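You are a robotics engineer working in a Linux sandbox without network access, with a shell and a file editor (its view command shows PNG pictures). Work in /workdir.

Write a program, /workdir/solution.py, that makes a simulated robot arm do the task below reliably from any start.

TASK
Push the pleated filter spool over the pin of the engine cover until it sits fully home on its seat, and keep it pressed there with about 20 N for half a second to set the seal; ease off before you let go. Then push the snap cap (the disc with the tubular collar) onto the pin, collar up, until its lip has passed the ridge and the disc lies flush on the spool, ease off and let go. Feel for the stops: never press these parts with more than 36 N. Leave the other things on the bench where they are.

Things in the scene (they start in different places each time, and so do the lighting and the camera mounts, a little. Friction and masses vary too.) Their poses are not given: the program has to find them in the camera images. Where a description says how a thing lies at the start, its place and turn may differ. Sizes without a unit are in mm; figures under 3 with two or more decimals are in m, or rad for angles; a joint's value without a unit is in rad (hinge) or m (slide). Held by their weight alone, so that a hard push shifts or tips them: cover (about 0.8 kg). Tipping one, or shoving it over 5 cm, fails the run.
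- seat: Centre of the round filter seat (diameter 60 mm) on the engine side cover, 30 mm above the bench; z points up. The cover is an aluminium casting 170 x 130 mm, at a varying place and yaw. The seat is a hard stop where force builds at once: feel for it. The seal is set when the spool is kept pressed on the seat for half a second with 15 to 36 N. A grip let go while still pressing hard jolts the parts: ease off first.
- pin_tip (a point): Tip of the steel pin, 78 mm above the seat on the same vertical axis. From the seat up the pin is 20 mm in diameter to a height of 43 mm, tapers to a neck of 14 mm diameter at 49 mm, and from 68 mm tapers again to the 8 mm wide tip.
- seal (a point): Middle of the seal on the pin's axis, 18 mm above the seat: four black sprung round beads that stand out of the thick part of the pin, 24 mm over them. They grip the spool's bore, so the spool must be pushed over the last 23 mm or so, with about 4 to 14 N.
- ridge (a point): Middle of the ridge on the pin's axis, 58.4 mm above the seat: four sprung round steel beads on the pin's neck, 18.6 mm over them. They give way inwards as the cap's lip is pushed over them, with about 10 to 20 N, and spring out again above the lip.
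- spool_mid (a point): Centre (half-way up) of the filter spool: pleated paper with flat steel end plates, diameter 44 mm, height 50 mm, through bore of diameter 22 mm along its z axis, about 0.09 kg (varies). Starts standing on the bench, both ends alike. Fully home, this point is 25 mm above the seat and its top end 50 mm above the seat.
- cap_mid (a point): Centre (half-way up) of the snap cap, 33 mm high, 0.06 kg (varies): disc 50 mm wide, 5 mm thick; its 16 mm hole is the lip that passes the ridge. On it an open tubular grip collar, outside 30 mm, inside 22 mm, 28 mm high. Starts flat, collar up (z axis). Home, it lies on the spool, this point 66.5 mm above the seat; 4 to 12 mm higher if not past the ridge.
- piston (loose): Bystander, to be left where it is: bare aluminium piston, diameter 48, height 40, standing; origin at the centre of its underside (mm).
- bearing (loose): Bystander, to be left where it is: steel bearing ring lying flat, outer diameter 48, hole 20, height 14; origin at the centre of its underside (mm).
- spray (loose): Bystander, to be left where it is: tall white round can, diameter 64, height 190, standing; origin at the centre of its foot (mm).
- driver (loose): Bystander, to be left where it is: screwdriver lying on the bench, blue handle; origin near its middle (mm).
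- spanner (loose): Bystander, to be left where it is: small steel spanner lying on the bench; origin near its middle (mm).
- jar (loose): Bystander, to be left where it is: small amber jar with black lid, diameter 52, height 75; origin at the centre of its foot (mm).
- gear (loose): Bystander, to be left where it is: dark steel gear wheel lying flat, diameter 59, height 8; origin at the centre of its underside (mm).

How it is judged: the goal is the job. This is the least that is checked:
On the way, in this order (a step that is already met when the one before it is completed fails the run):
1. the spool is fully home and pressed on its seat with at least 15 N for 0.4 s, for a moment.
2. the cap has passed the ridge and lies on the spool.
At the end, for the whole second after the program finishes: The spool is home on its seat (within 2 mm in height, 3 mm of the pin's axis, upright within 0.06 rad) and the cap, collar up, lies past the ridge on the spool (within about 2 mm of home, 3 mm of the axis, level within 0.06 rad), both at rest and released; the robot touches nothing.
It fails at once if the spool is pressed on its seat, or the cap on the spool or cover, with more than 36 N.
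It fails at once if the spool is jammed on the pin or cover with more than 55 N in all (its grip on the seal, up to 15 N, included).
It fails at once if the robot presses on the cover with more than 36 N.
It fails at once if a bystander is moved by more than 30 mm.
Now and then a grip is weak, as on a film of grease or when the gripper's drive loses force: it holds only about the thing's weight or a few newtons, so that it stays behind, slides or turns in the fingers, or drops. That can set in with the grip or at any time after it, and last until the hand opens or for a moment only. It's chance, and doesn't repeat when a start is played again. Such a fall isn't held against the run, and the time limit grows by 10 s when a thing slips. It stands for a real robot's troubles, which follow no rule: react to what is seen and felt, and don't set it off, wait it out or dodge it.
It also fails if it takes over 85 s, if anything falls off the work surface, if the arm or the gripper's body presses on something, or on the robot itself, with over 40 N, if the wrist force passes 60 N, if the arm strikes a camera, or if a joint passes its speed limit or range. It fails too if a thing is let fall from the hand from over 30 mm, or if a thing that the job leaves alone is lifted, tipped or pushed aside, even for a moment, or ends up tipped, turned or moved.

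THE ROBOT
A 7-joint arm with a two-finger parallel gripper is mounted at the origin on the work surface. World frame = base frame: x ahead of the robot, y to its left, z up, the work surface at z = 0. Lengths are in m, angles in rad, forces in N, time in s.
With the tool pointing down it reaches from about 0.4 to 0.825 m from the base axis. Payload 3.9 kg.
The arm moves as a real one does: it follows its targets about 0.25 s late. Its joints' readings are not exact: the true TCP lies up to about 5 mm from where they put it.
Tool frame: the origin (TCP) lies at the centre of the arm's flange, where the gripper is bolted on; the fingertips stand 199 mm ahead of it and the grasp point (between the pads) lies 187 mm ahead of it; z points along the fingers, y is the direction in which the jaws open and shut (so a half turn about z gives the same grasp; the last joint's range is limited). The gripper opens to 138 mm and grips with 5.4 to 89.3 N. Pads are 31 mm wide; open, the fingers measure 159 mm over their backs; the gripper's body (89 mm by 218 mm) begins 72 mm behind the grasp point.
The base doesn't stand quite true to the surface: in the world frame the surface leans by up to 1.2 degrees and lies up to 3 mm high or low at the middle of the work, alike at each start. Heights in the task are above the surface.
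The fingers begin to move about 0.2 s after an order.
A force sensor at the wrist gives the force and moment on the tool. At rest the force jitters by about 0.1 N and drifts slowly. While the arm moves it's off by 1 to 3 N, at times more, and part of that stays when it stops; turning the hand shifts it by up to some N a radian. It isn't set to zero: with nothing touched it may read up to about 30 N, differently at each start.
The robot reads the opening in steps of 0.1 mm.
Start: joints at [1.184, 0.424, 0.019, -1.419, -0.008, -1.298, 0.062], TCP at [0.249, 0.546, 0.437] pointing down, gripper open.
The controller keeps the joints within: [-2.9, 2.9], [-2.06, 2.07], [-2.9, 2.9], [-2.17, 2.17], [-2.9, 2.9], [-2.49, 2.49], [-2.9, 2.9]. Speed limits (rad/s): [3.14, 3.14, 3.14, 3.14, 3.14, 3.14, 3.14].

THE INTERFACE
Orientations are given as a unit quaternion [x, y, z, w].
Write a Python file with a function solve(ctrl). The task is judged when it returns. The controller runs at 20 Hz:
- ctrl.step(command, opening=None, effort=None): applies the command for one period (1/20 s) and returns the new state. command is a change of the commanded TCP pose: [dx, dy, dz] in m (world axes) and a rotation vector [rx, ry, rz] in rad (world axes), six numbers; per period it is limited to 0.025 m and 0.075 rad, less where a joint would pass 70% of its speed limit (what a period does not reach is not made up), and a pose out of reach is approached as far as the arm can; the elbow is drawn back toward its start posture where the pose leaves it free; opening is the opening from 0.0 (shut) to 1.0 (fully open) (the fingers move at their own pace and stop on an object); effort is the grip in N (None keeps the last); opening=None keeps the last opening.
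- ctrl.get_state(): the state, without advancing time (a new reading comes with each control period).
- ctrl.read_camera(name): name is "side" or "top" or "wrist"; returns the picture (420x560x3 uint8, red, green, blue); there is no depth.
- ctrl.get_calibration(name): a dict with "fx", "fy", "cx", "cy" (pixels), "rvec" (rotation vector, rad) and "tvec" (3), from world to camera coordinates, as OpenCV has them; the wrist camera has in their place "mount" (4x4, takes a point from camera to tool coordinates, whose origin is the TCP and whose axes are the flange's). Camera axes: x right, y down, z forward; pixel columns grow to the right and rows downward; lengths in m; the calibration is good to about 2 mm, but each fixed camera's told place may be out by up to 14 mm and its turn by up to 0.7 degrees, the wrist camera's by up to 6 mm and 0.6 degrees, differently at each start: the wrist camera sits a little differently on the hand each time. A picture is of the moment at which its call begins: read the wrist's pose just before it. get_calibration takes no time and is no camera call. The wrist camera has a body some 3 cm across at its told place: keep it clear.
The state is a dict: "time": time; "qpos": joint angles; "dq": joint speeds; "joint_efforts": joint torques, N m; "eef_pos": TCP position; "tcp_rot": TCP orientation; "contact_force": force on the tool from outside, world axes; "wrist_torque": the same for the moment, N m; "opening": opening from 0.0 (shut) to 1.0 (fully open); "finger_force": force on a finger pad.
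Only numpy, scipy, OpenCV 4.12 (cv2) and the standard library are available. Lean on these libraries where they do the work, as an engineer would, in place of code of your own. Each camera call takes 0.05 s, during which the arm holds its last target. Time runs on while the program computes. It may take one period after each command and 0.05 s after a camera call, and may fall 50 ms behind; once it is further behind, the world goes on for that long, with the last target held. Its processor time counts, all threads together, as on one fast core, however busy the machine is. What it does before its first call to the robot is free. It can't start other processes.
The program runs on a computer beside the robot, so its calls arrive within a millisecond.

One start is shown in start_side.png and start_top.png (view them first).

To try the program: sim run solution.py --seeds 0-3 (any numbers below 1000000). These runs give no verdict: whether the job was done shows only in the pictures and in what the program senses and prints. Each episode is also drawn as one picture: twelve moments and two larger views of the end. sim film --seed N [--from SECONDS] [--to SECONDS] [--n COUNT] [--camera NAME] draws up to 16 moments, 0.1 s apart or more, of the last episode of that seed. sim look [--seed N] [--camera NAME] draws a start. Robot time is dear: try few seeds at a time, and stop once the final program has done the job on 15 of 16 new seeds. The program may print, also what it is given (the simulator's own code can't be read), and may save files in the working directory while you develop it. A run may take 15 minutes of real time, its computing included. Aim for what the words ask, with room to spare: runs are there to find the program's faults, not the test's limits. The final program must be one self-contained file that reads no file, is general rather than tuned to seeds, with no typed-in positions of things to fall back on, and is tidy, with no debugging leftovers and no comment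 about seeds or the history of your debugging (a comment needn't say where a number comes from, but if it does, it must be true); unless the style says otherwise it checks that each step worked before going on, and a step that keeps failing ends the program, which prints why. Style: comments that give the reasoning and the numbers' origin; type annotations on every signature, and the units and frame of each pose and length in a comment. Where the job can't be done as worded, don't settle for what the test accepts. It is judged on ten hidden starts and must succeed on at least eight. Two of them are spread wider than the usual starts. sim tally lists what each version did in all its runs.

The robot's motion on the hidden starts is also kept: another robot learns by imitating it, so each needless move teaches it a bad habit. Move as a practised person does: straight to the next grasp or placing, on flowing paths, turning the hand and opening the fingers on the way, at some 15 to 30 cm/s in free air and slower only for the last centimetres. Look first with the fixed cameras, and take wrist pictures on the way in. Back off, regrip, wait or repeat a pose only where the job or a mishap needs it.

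View /workdir/start_side.png

View /workdir/start_top.png

```bash
cd /workdir; ls -la; sim --help; sim run --help; sim look --help; sim film --help; nproc; python3 -c "import cv2,scipy,numpy;print(cv2.__version__,scipy.__version__,numpy.__version__)"; pip list 2>/dev/null
```

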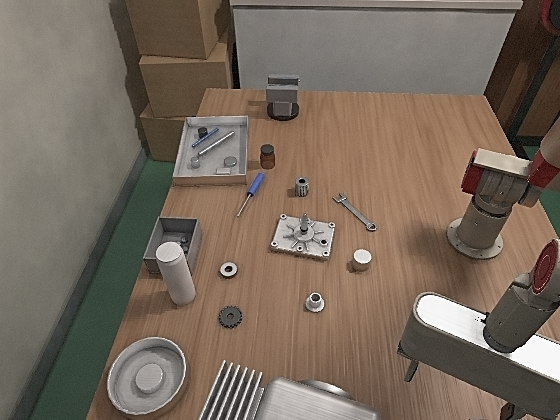

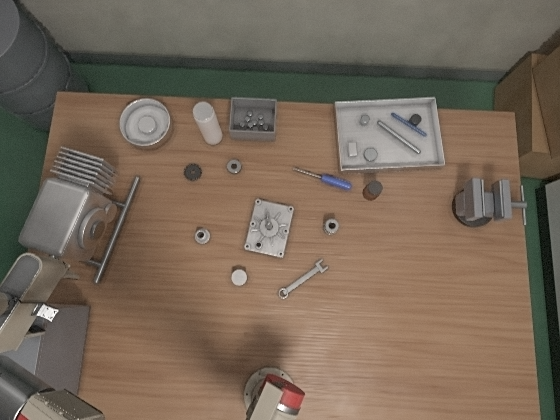

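```text
total 680
drwxr-xr-x  3 agent agent   4096 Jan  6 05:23 .
drwxr-xr-x 23 root  root    4096 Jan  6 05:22 ..
drwxr-xr-x  2 agent agent   4096 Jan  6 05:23 pics
-rw-r--r--  1 agent agent 356311 Jan  1  1970 start_side.png
-rw-r--r--  1 agent agent 324074 Jan  1  1970 start_top.png
usage: sim [-h] {run,look,film,tally} ...

positional arguments:
  {run,look,film,tally}

options:
  -h, --help            show this help message and exit
usage: sim run [-h] [--seeds SEEDS] [--film] program

positional arguments:
  program

options:
  -h, --help     show this help message and exit
  --seeds SEEDS
  --film
usage: sim look [-h] [--seed SEED] [--camera CAMERA]

options:
  -h, --help       show this help message and exit
  --seed SEED
  --camera CAMERA
usage: sim film [-h] [--seed SEED] [--from START] [--to STOP] [--n N]
                [--camera CAMERA]

options:
  -h, --help       show this help message and exit
  --seed SEED
  --from START
  --to STOP
  --n N
  --camera CAMERA
4
4.12.0 1.16.1 2.3.5
```

```bash
cd /workdir; for s in 0 1 2 3 4 5; do sim look --seed $s; done; sim look --seed 0 --camera wrist; ls pics; sim tally
```

```text
picture: /workdir/pics/look_1.png
picture: /workdir/pics/look_2.png
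picture: /workdir/pics/look_3.png
picture: /workdir/pics/look_4.png
picture: /workdir/pics/look_5.png
picture: /workdir/pics/look_6.png
picture: /workdir/pics/look_7.png
look_1.png
look_2.png
look_3.png
look_4.png
look_5.png
look_6.png
look_7.png
no runs yet
```

```bash
cd /workdir; python3 -c "
import cv2,numpy as np
ims=[cv2.imread(f'pics/look_{i}.png') for i in range(1,8)]
print([i.shape for i in ims])
"
```

View /workdir/pics/look_1.png

View /workdir/pics/look_7.png

```text
[(420, 560, 3), (420, 560, 3), (420, 560, 3), (420, 560, 3), (420, 560, 3), (420, 560, 3), (420, 560, 3)]
```

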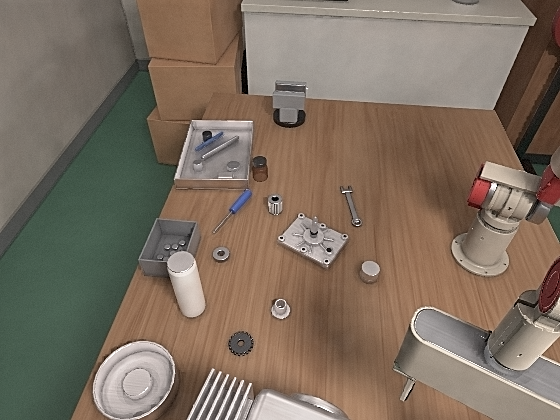

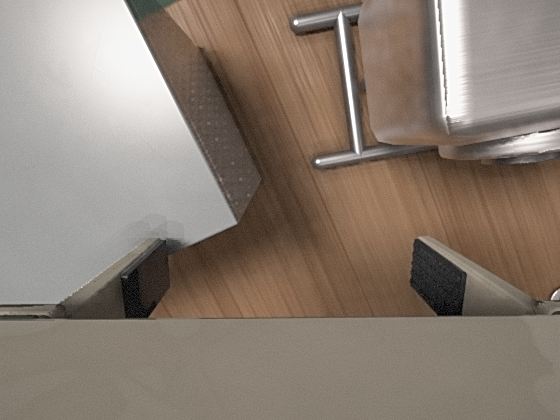

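```bash
cd /workdir; mkdir -p d; cat > cap0.py <<'E'
import numpy as np, cv2, pickle, time, os
def solve(ctrl):
    st=ctrl.get_state()
    cal={n:ctrl.get_calibration(n) for n in ("side","top","wrist")}
    ims={n:ctrl.read_camera(n) for n in ("side","top","wrist")}
    np.set_printoptions(precision=4,suppress=True)
    print(st);print(cal)
    pickle.dump((st,cal,ims),open(f"/workdir/d/start_{time.time_ns()}.pkl","wb"))
E
time sim run cap0.py --seeds 0-1; ls d pics; sim tally
```

```text
seed 0: ran (1.45 s)
  peaks (forces smoothed over 0.04 s; joint_speed as a share of its limit): {'wrist_N': 0.73, 'joint_speed': 0.01}
  printed:
    {'time': 0.0, 'qpos': array([ 1.1822,  0.4243,  0.0256, -1.4198, -0.0043, -1.3013,  0.0587]), 'dq': array([-0.0094, -0.0013, -0.0039,  0.0017, -0.0026,  0.0041,  0.0013]), 'joint_efforts': array([  0.7215, -41.5022,  -0.1247,  19.5543,  -0.7682,   0.0191,
             0.0666]), 'eef_pos': array([0.2471, 0.5465, 0.4367]), 'tcp_rot': array([ 0.8397,  0.543 , -0.0034, -0.0015]), 'contact_force': array([  7.152 ,  13.694 , -22.9341]), 'wrist_torque': array([ 0.3224, -0.4182, -0.1516]), 'finger_force': 0.0, 'opening': 1.0000436109899693}
    {'side': {'fx': 404.74177045254356, 'fy': 404.74177045254356, 'cx': 281.4684254716982, 'cy': 209.5075800585372, 'rvec': array([ 0.1631, -2.8757,  1.199 ]), 'tvec': array([0.5565, 0.122 , 1.1508])}, 'top': {'fx': 384.574947750749, 'fy': 384.574947750749, 'cx': 277.4630490145017, 'cy': 209.19985900897777, 'rvec': array([ 2.0835, -2.1433,  0.2574]), 'tvec': array([-0.0091,  0.5755,  1.1084])}, 'wrist': {'fx': 329.93246008485903, 'fy': 329.93246008485903, 'cx': 278.77393013430975, 'cy': 212.2772839659644, 'mount': array([[ 0.0006, -0.9742, -0.2258,  0.0645],
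           [ 1.    ,  0.0005,  0.0003, -0.0045],
           [-0.0002, -0.2258,  0.9742,  0.0202],
           [ 0.    ,  0.    ,  0.    ,  1.    ]])}}
seed 1: ran (1.45 s)
  peaks (forces smoothed over 0.04 s; joint_speed as a share of its limit): {'wrist_N': 0.73, 'joint_speed': 0.01}
  printed:
    {'time': 0.0, 'qpos': array([ 1.1822,  0.4243,  0.0256, -1.4198, -0.0043, -1.3013,  0.0585]), 'dq': array([-0.0092, -0.0005,  0.0014,  0.0036, -0.0017,  0.0022,  0.0021]), 'joint_efforts': array([  0.7289, -41.4467,  -0.0981,  19.6204,  -0.7189,   0.0405,
             0.0654]), 'eef_pos': array([0.2471, 0.5465, 0.4367]), 'tcp_rot': array([ 0.8397,  0.5431, -0.0034, -0.0015]), 'contact_force': array([  2.0248, -13.0921,  -5.9149]), 'wrist_torque': array([-0.138 ,  0.0442, -0.1659]), 'finger_force': 0.0, 'opening': 1.0000436109899693}
    {'side': {'fx': 404.74177045254356, 'fy': 404.74177045254356, 'cx': 281.4684254716982, 'cy': 209.5075800585372, 'rvec': array([ 0.0893, -2.8653,  1.1898]), 'tvec': array([0.5587, 0.094 , 1.1741])}, 'top': {'fx': 384.574947750749, 'fy': 384.574947750749, 'cx': 277.4630490145017, 'cy': 209.19985900897777, 'rvec': array([ 2.0644, -2.1451,  0.2539]), 'tvec': array([0.0194, 0.5588, 1.1255])}, 'wrist': {'fx': 329.93246008485903, 'fy': 329.93246008485903, 'cx': 278.77393013430975, 'cy': 212.2772839659644, 'mount': array([[ 0.0006, -0.9742, -0.2258,  0.0645],
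           [ 1.    ,  0.0005,  0.0003, -0.0045],
           [-0.0002, -0.2258,  0.9742,  0.0202],
           [ 0.    ,  0.    ,  0.    ,  1.    ]])}}
2 run
d:
start_1799213042020978193.pkl
start_1799213042092535758.pkl

pics:
look_1.png
look_2.png
look_3.png
look_4.png
look_5.png
look_6.png
look_7.png
version 1, cap0.py: 2 runs, on seeds 0-1; peak wrist force 1 N, highest fall 0 mm, largest shift of a thing to be left alone 0 mm
The program as it stands hasn't run.

real	0m2.186s
user	0m0.026s
sys	0m0.000s
```

```bash
cd /workdir; rm d/*; sed -i '/print(st)/d' cap0.py; sim run cap0.py --seeds 0-23 | grep -c ran; python3 -c "
import cv2,numpy as np,pickle,glob
fs=sorted(glob.glob('d/start_*'))
D=[pickle.load(open(f,'rb')) for f in fs]
for cam in ('top','side'):
  t=[cv2.resize(d[2][cam][100:330,130:420,::-1] if cam=='top' else d[2][cam][130:360,140:430,::-1],None,fx=1.6,fy=1.6,interpolation=cv2.INTER_CUBIC) for d in D]
  for k in range(2):
    cv2.imwrite(f'd/m_{cam}{k}.png',np.vstack([np.hstack(t[12*k+4*r:12*k+4*r+4]) for r in range(3)]))
for d in D[:4]:
  for c in ('top','side'):
    R=cv2.Rodrigues(d[1][c]['rvec'])[0];print(c,-R.T@d[1][c]['tvec'])
"
```

View /workdir/d/m_top0.png

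View /workdir/d/m_side0.png

```text
24
top [0.31784136 0.00287419 1.20783258]
side [0.49477288 0.78679364 0.88597581]
top [0.28952023 0.01646434 1.22285291]
side [0.49417002 0.80096954 0.90213806]
top [0.32092332 0.01388054 1.23579347]
side [0.47413201 0.81840273 0.88974383]
top [0.30776704 0.0294401  1.2384416 ]
side [0.49338762 0.80946276 0.92558051]
```

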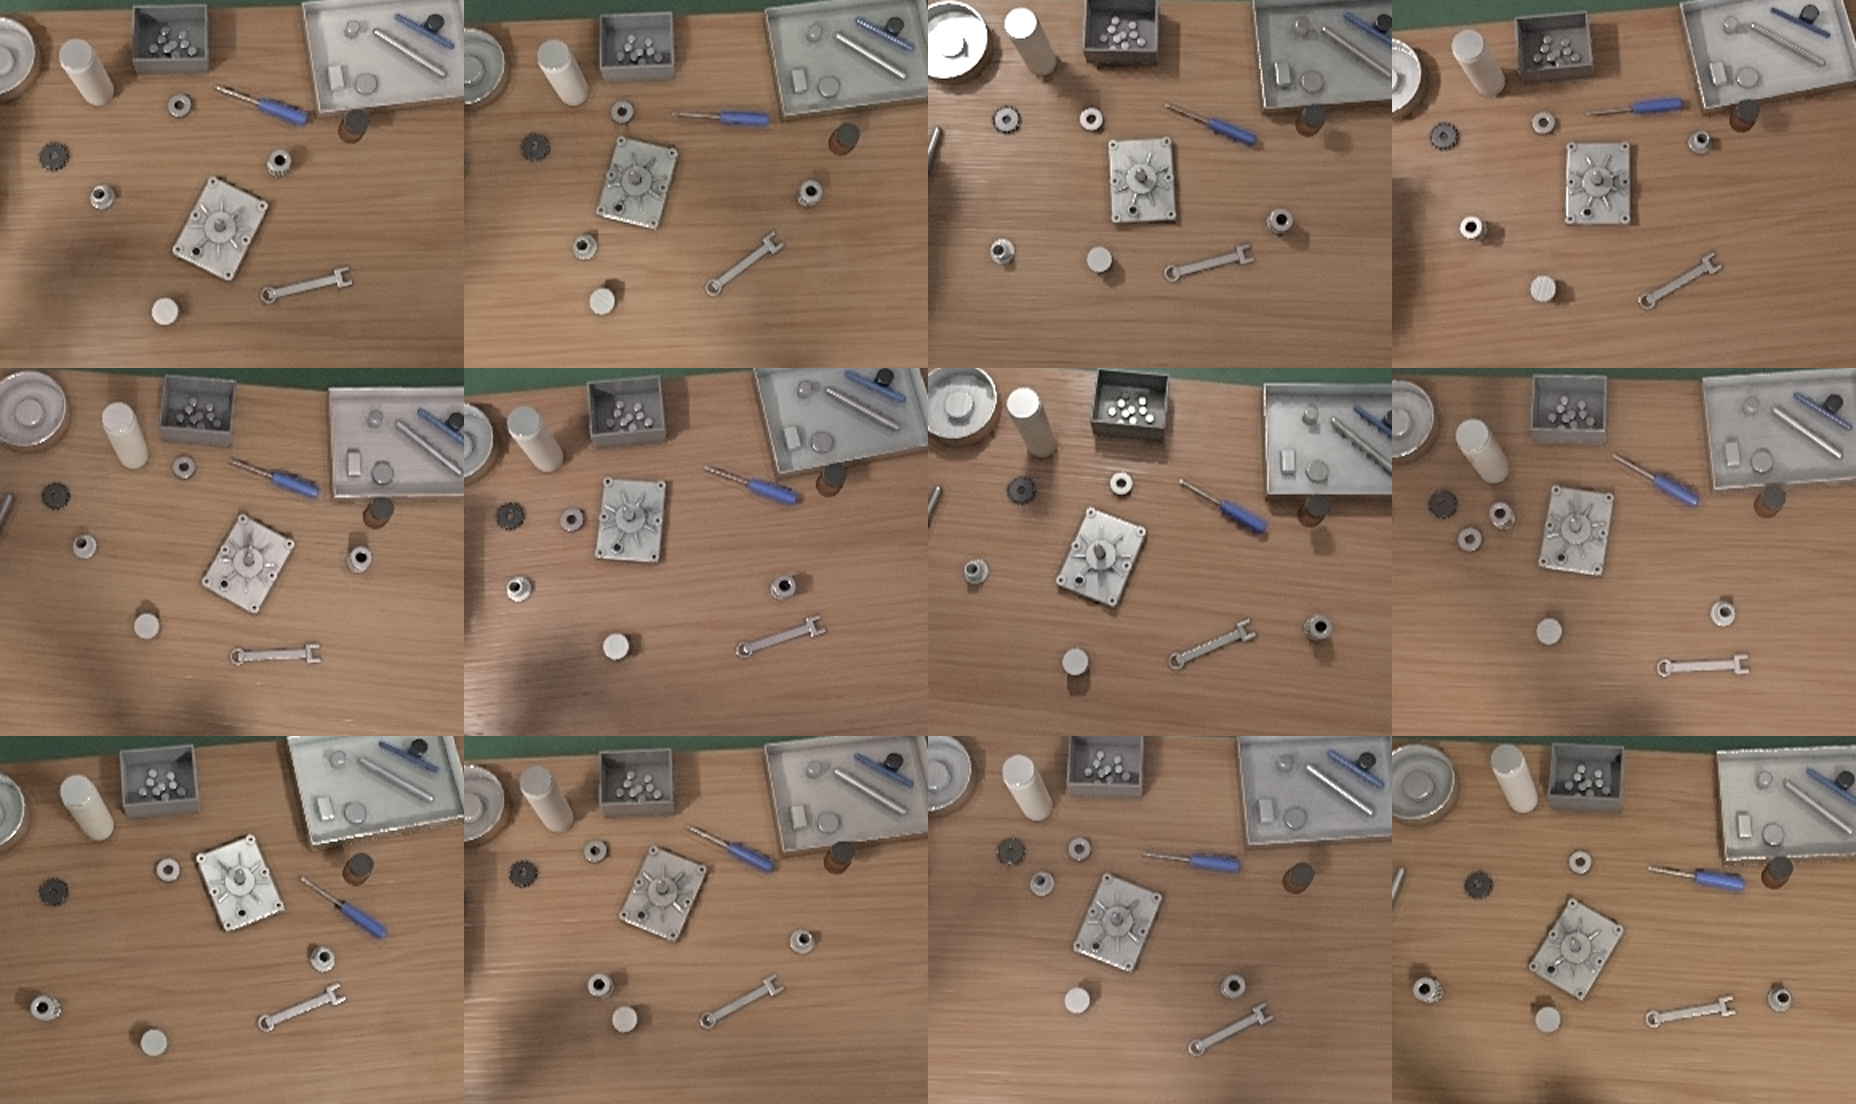

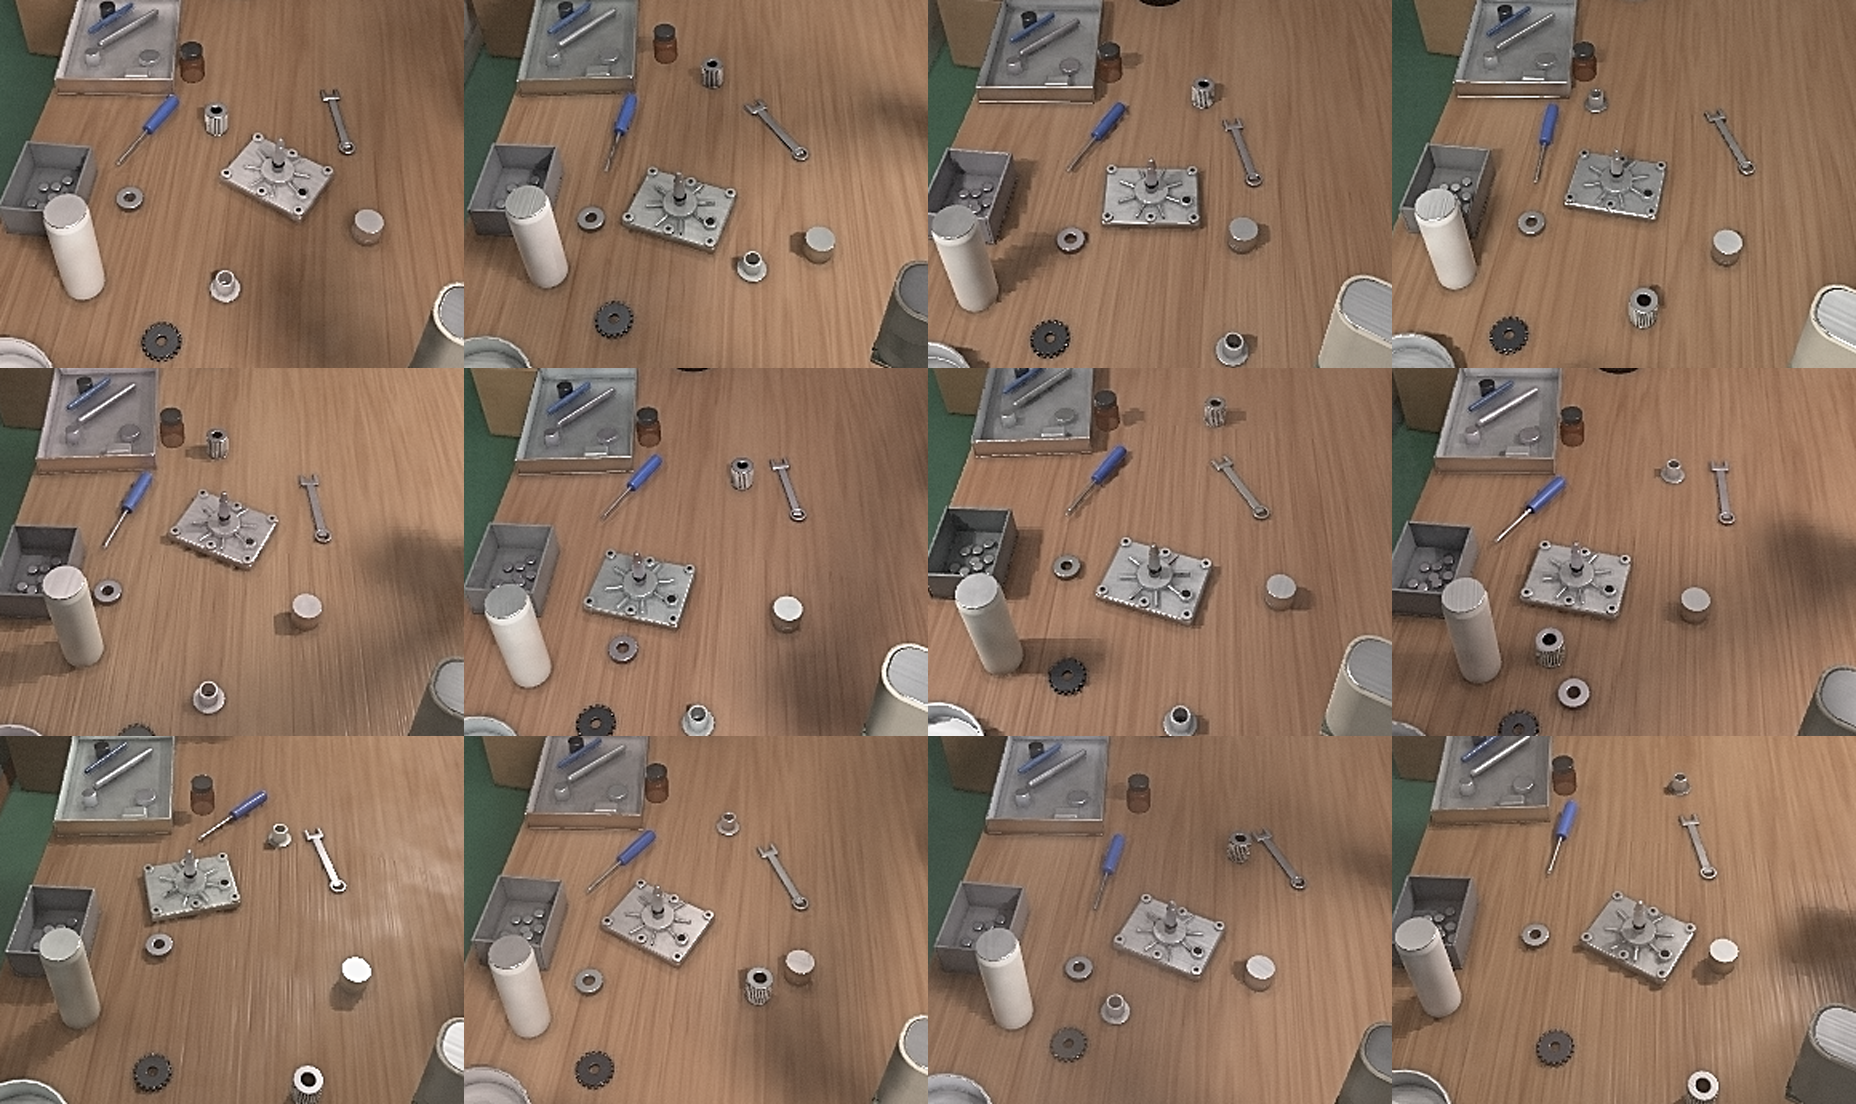

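```bash
cd /workdir; cat > v1.py <<'E'
import cv2,numpy as np,pickle,glob
fs=sorted(glob.glob('d/start_*'))
D=[pickle.load(open(f,'rb')) for f in fs]
def rect(im,c,z=0.02,res=0.002):
    xs=np.arange(0.95,0.25,-res);ys=np.arange(0.5,-0.5,-res)
    X,Y=np.meshgrid(xs,ys,indexing='ij')
    P=np.stack([X,Y,X*0+z],-1)@cv2.Rodrigues(c['rvec'])[0].T+c['tvec']
    return cv2.remap(im,(P[...,0]/P[...,2]*c['fx']+c['cx']).astype('f'),(P[...,1]/P[...,2]*c['fy']+c['cy']).astype('f'),cv2.INTER_CUBIC)
t=[rect(d[2]['top'],d[1]['top'])[...,::-1] for d in D[12:]]
cv2.imwrite('d/a.png',np.vstack([np.hstack(t[4*r:4*r+4]) for r in range(3)]))
t=[]
for i in (0,2,6,8,10,13):
  for cam in ('top','side'):
    im=cv2.GaussianBlur(D[i][2][cam].astype('f'),(0,0),0.7)
    s=(im[...,0]-im[...,2])/(im.sum(-1)/3+5)
    s=s[100:330,130:420] if cam=='top' else s[130:360,140:430]
    t.append(cv2.resize(np.clip(s/np.median(s)*200,0,255).astype('u1'),None,fx=1.6,fy=1.6))
cv2.imwrite('d/b.png',np.vstack([np.hstack(t[4*r:4*r+4]) for r in range(3)]))
E
python3 v1.py
```

View /workdir/d/a.png

View /workdir/d/b.png

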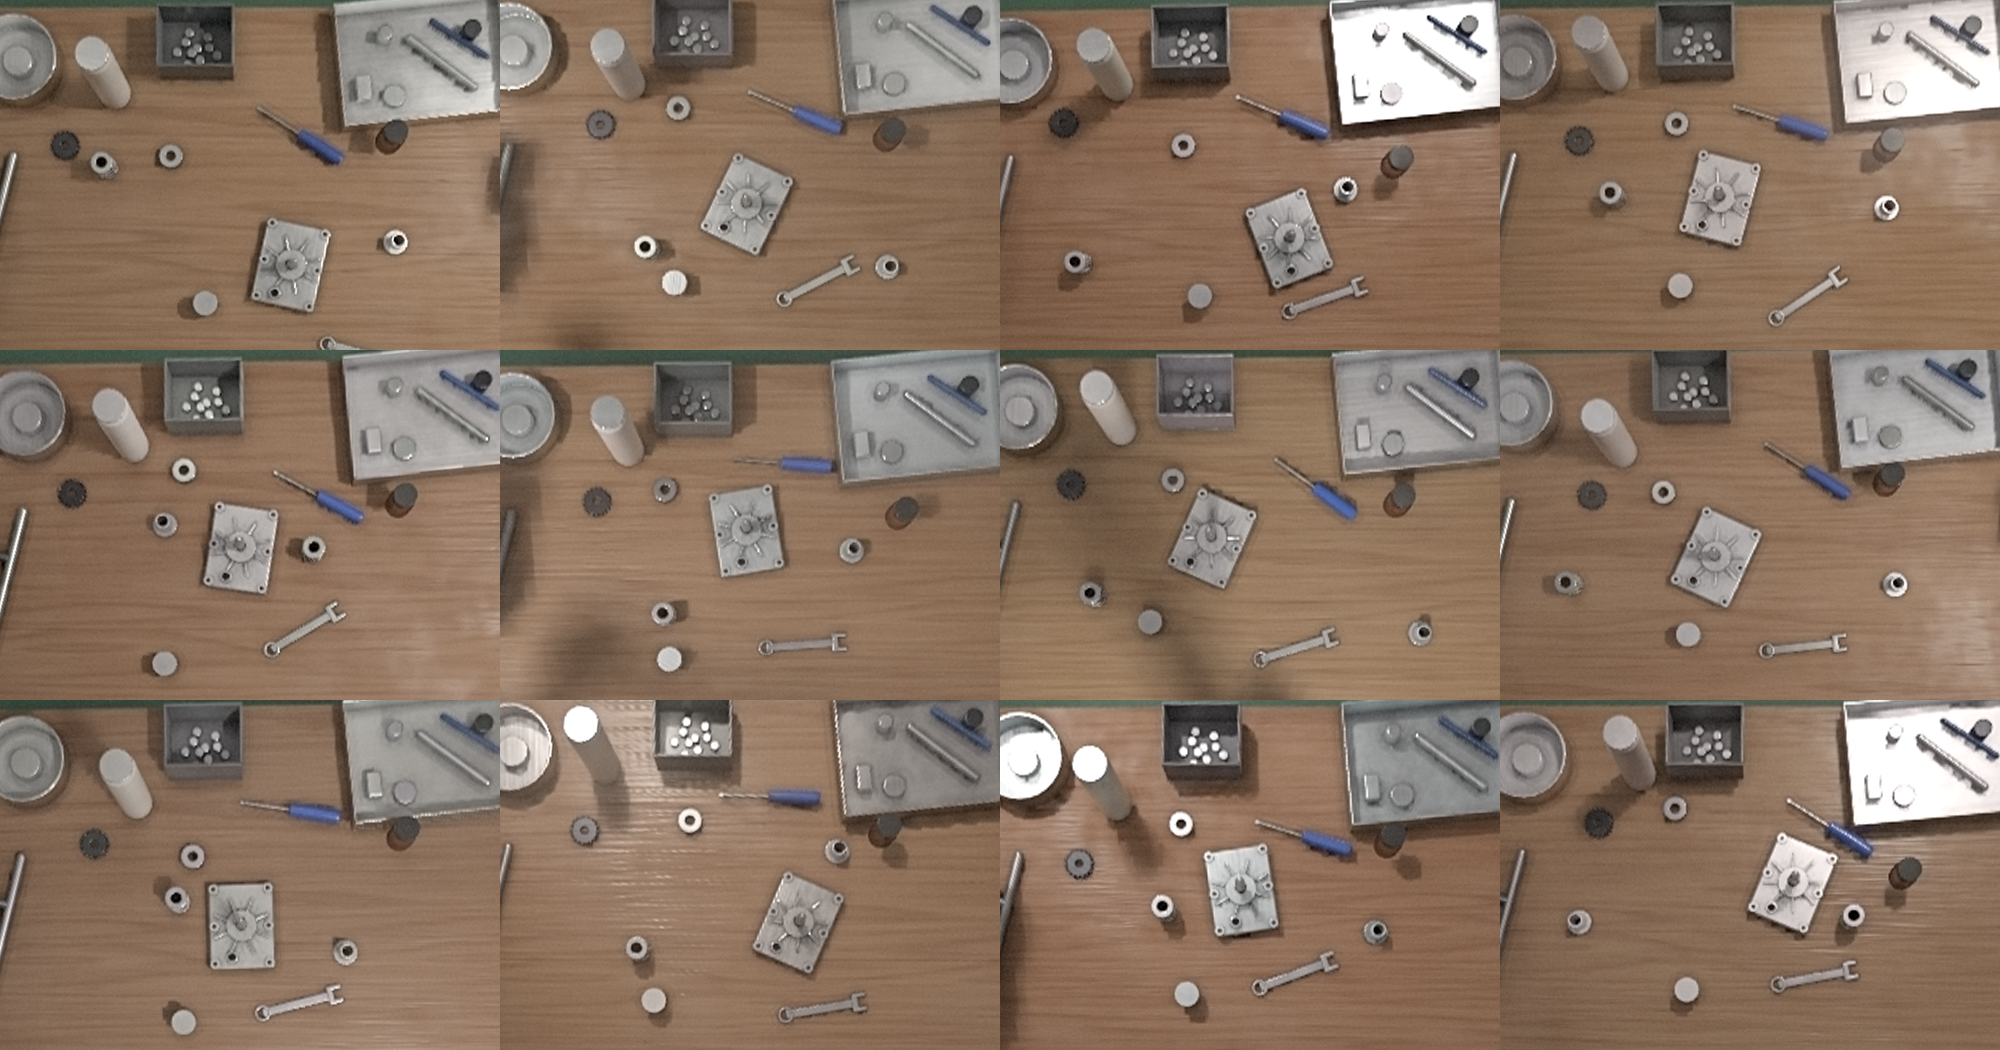

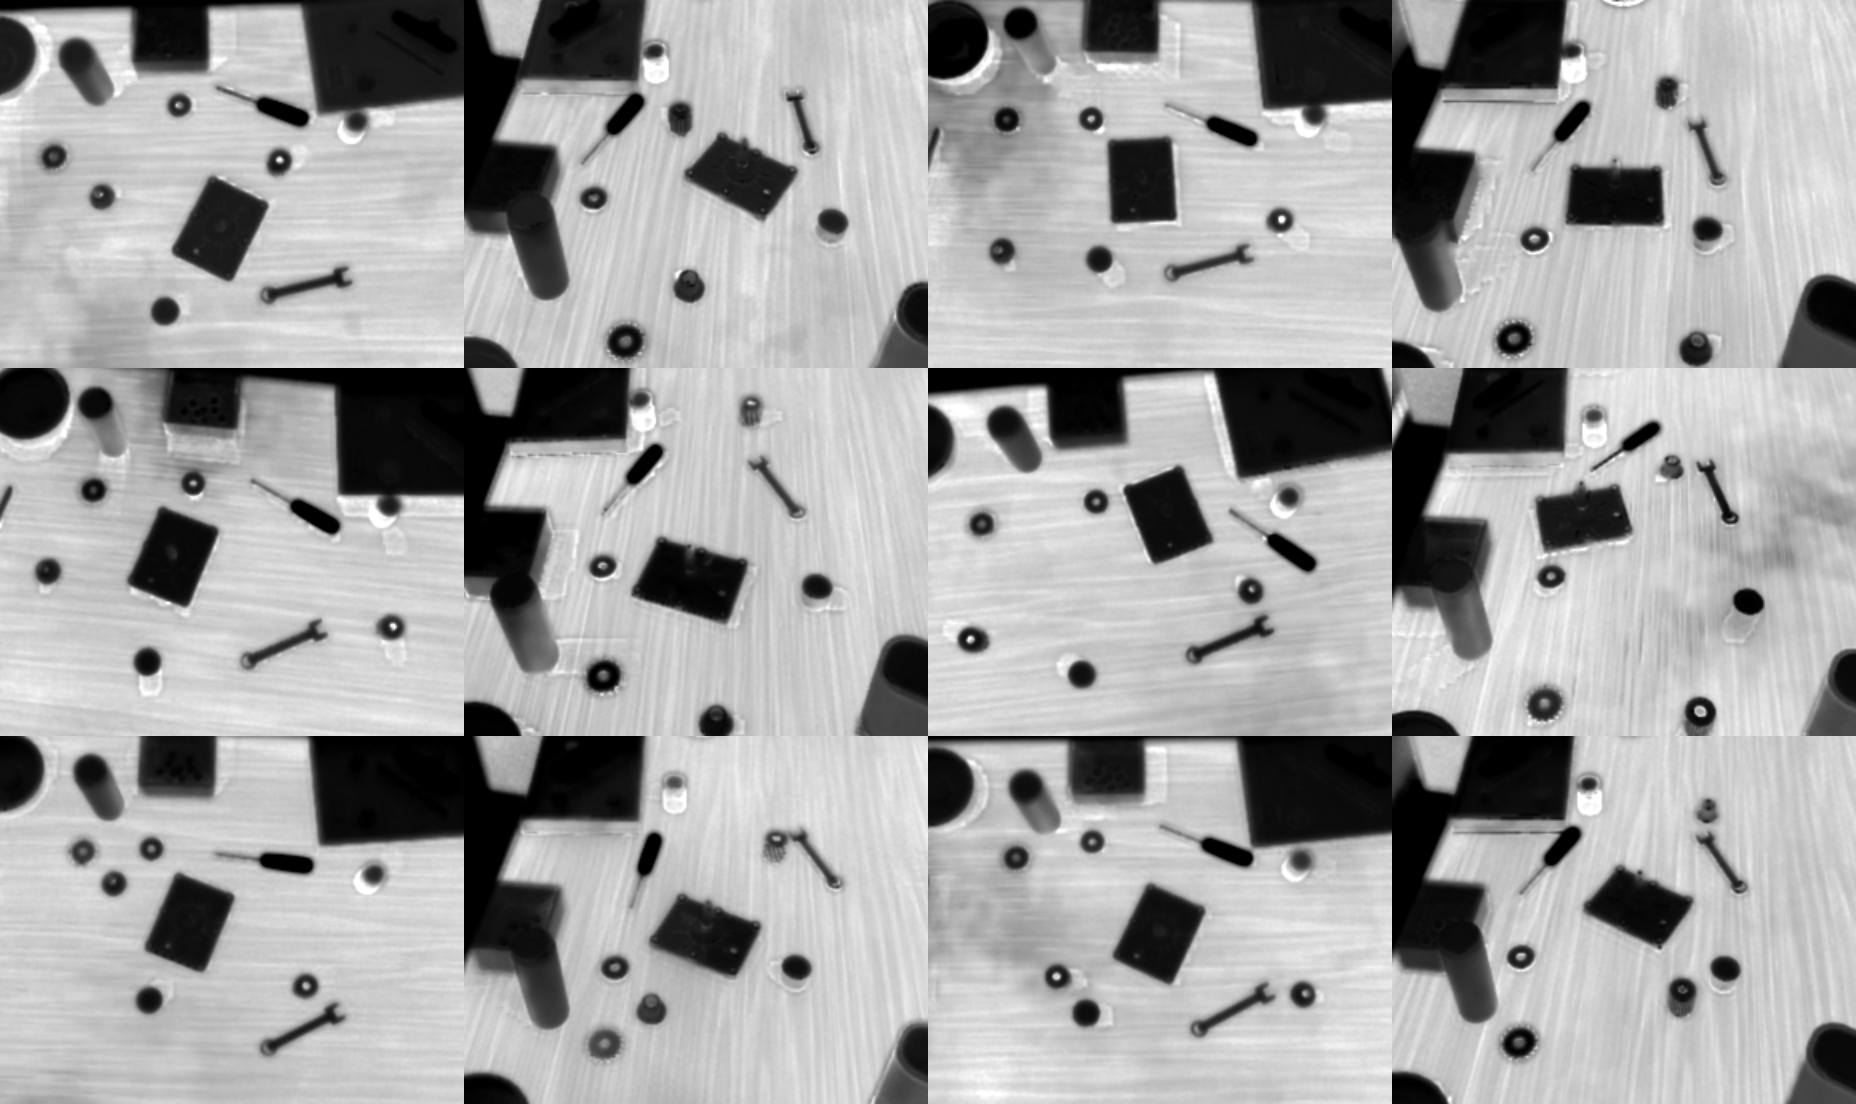

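```bash
cd /workdir; cat > v2.py <<'E'
import cv2,numpy as np,pickle,glob
fs=sorted(glob.glob('d/start_*'))
D=[pickle.load(open(f,'rb')) for f in fs]
class Cam:
    def __init__(s,c):
        s.R=cv2.Rodrigues(c['rvec'])[0];s.t=c['tvec'];s.K=np.array([[c['fx'],0,c['cx']],[0,c['fy'],c['cy']],[0,0,1]]);s.c=-s.R.T@s.t
    def pr(s,P):
        q=(np.asarray(P)@s.R.T+s.t)@s.K.T;return q[...,:2]/q[...,2:]
    def bk(s,uv,z):
        uv=np.asarray(uv,float);d=np.concatenate([uv,np.ones(uv.shape[:-1]+(1,))],-1)@np.linalg.inv(s.K).T@s.R
        return s.c+d*((z-s.c[2])/d[...,2:])
def metal(im):
    im=cv2.GaussianBlur(im.astype('f'),(0,0),0.7)
    s=(im[...,0]-im[...,2])/(im.sum(-1)/3+5)
    u=np.clip(s*200,0,255).astype('u1')
    bg=cv2.medianBlur(u,61).astype('f'); 
    return 1-u/np.maximum(bg,0.7*np.median(u[150:300,180:380]))
rows=[]
for i,d in enumerate(D):
    T,S=Cam(d[1]['top']),Cam(d[1]['side'])
    out={}
    for n,C in (('top',T),('side',S)):
        m=(metal(d[2][n])>0.4).astype('u1')
        cs,_=cv2.findContours(m,cv2.RETR_EXTERNAL,cv2.CHAIN_APPROX_NONE)
        cs,h=cv2.findContours(m,cv2.RETR_CCOMP,cv2.CHAIN_APPROX_NONE)
        L=[]
        for c,hh in zip(cs,h[0]):
            if hh[3]>=0 or len(c)<15: continue
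            P=C.bk(c[:,0],0.02)[:,:2].astype('f')
            (x,y),(w,hh),a=cv2.minAreaRect(P)
            if 0.25<np.hypot(x,y)<0.9 and abs(y)<0.5 and x>0.2: L.append((x,y,max(w,hh),min(w,hh)))
        out[n]=np.array(L)
    cov={n:L[np.argmin(abs(L[:,2]-.17)+abs(L[:,3]-.13))] for n,L in out.items()}
    print(i,cov['top'].round(3),(cov['side']-cov['top']).round(3))
    off=(cov['side']-cov['top'])[:2]
    row=[]
    for x,y,a,b in out['top']:
        if 0.03<b and a<0.075:
            t=cv2.getRectSubPix(d[2]['top'],(30,30),tuple(T.pr([x,y,.02])))
            s=cv2.getRectSubPix(d[2]['side'],(40,40),tuple(S.pr([x+off[0],y+off[1],.02])))
            row.append(np.hstack([cv2.resize(t,(120,120),interpolation=cv2.INTER_CUBIC),cv2.resize(s,(120,120),interpolation=cv2.INTER_CUBIC)]))
    row=row[:7]+[np.zeros((120,240,3),'u1')]*(7-len(row))
    rows.append(np.hstack(row))
cv2.imwrite('d/a.png',np.vstack(rows[:12])[...,::-1]);cv2.imwrite('d/b.png',np.vstack(rows[12:])[...,::-1])
E
python3 v2.py
```

View /workdir/d/a.png

```text
0 [0.482 0.008 0.172 0.131] [-0.016  0.008 -0.     0.016]
1 [0.561 0.124 0.171 0.129] [ 0.01  -0.016 -0.001  0.011]
2 [0.551 0.042 0.171 0.13 ] [-0.     0.009 -0.001  0.01 ]
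3 [0.58  0.039 0.169 0.13 ] [ 0.002  0.01  -0.002  0.021]
4 [ 0.538 -0.027  0.169  0.127] [0.005 0.001 0.    0.008]
5 [0.634 0.108 0.171 0.128] [ 0.001  0.011 -0.     0.008]
6 [0.54  0.121 0.172 0.13 ] [ 0.002  0.013 -0.001  0.006]
7 [0.606 0.077 0.172 0.13 ] [0.006 0.011 0.001 0.012]
8 [ 0.638 -0.053  0.175  0.132] [-0.008 -0.01  -0.003  0.016]
9 [0.639 0.059 0.171 0.129] [-0.013  0.025 -0.006  0.003]
10 [0.531 0.068 0.171 0.13 ] [-0.002  0.018 -0.003  0.011]
11 [0.485 0.096 0.17  0.129] [ 0.029 -0.002  0.001  0.006]
12 [ 0.422 -0.08   0.17   0.131] [ 0.008 -0.016  0.004  0.012]
13 [0.543 0.007 0.173 0.131] [-0.024 -0.019 -0.001  0.017]
14 [ 0.474 -0.077  0.171  0.13 ] [ 0.013 -0.012  0.002  0.009]
15 [0.555 0.06  0.171 0.13 ] [-0.007  0.006 -0.     0.005]
16 [0.555 0.019 0.172 0.13 ] [ 0.021 -0.    -0.001  0.007]
17 [0.589 0.008 0.172 0.131] [ 0.012 -0.018 -0.     0.01 ]
18 [0.573 0.076 0.169 0.129] [-0.002  0.016  0.002  0.008]
19 [0.537 0.068 0.171 0.131] [ 0.002 -0.005  0.002  0.009]
20 [0.499 0.017 0.171 0.13 ] [ 0.013  0.008 -0.002  0.005]
21 [ 0.506 -0.095  0.171  0.13 ] [-0.028 -0.01  -0.003  0.029]
22 [0.57  0.019 0.174 0.132] [-0.003  0.003 -0.006  0.018]
23 [ 0.585 -0.084  0.172  0.13 ] [0.    0.008 0.002 0.006]
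```

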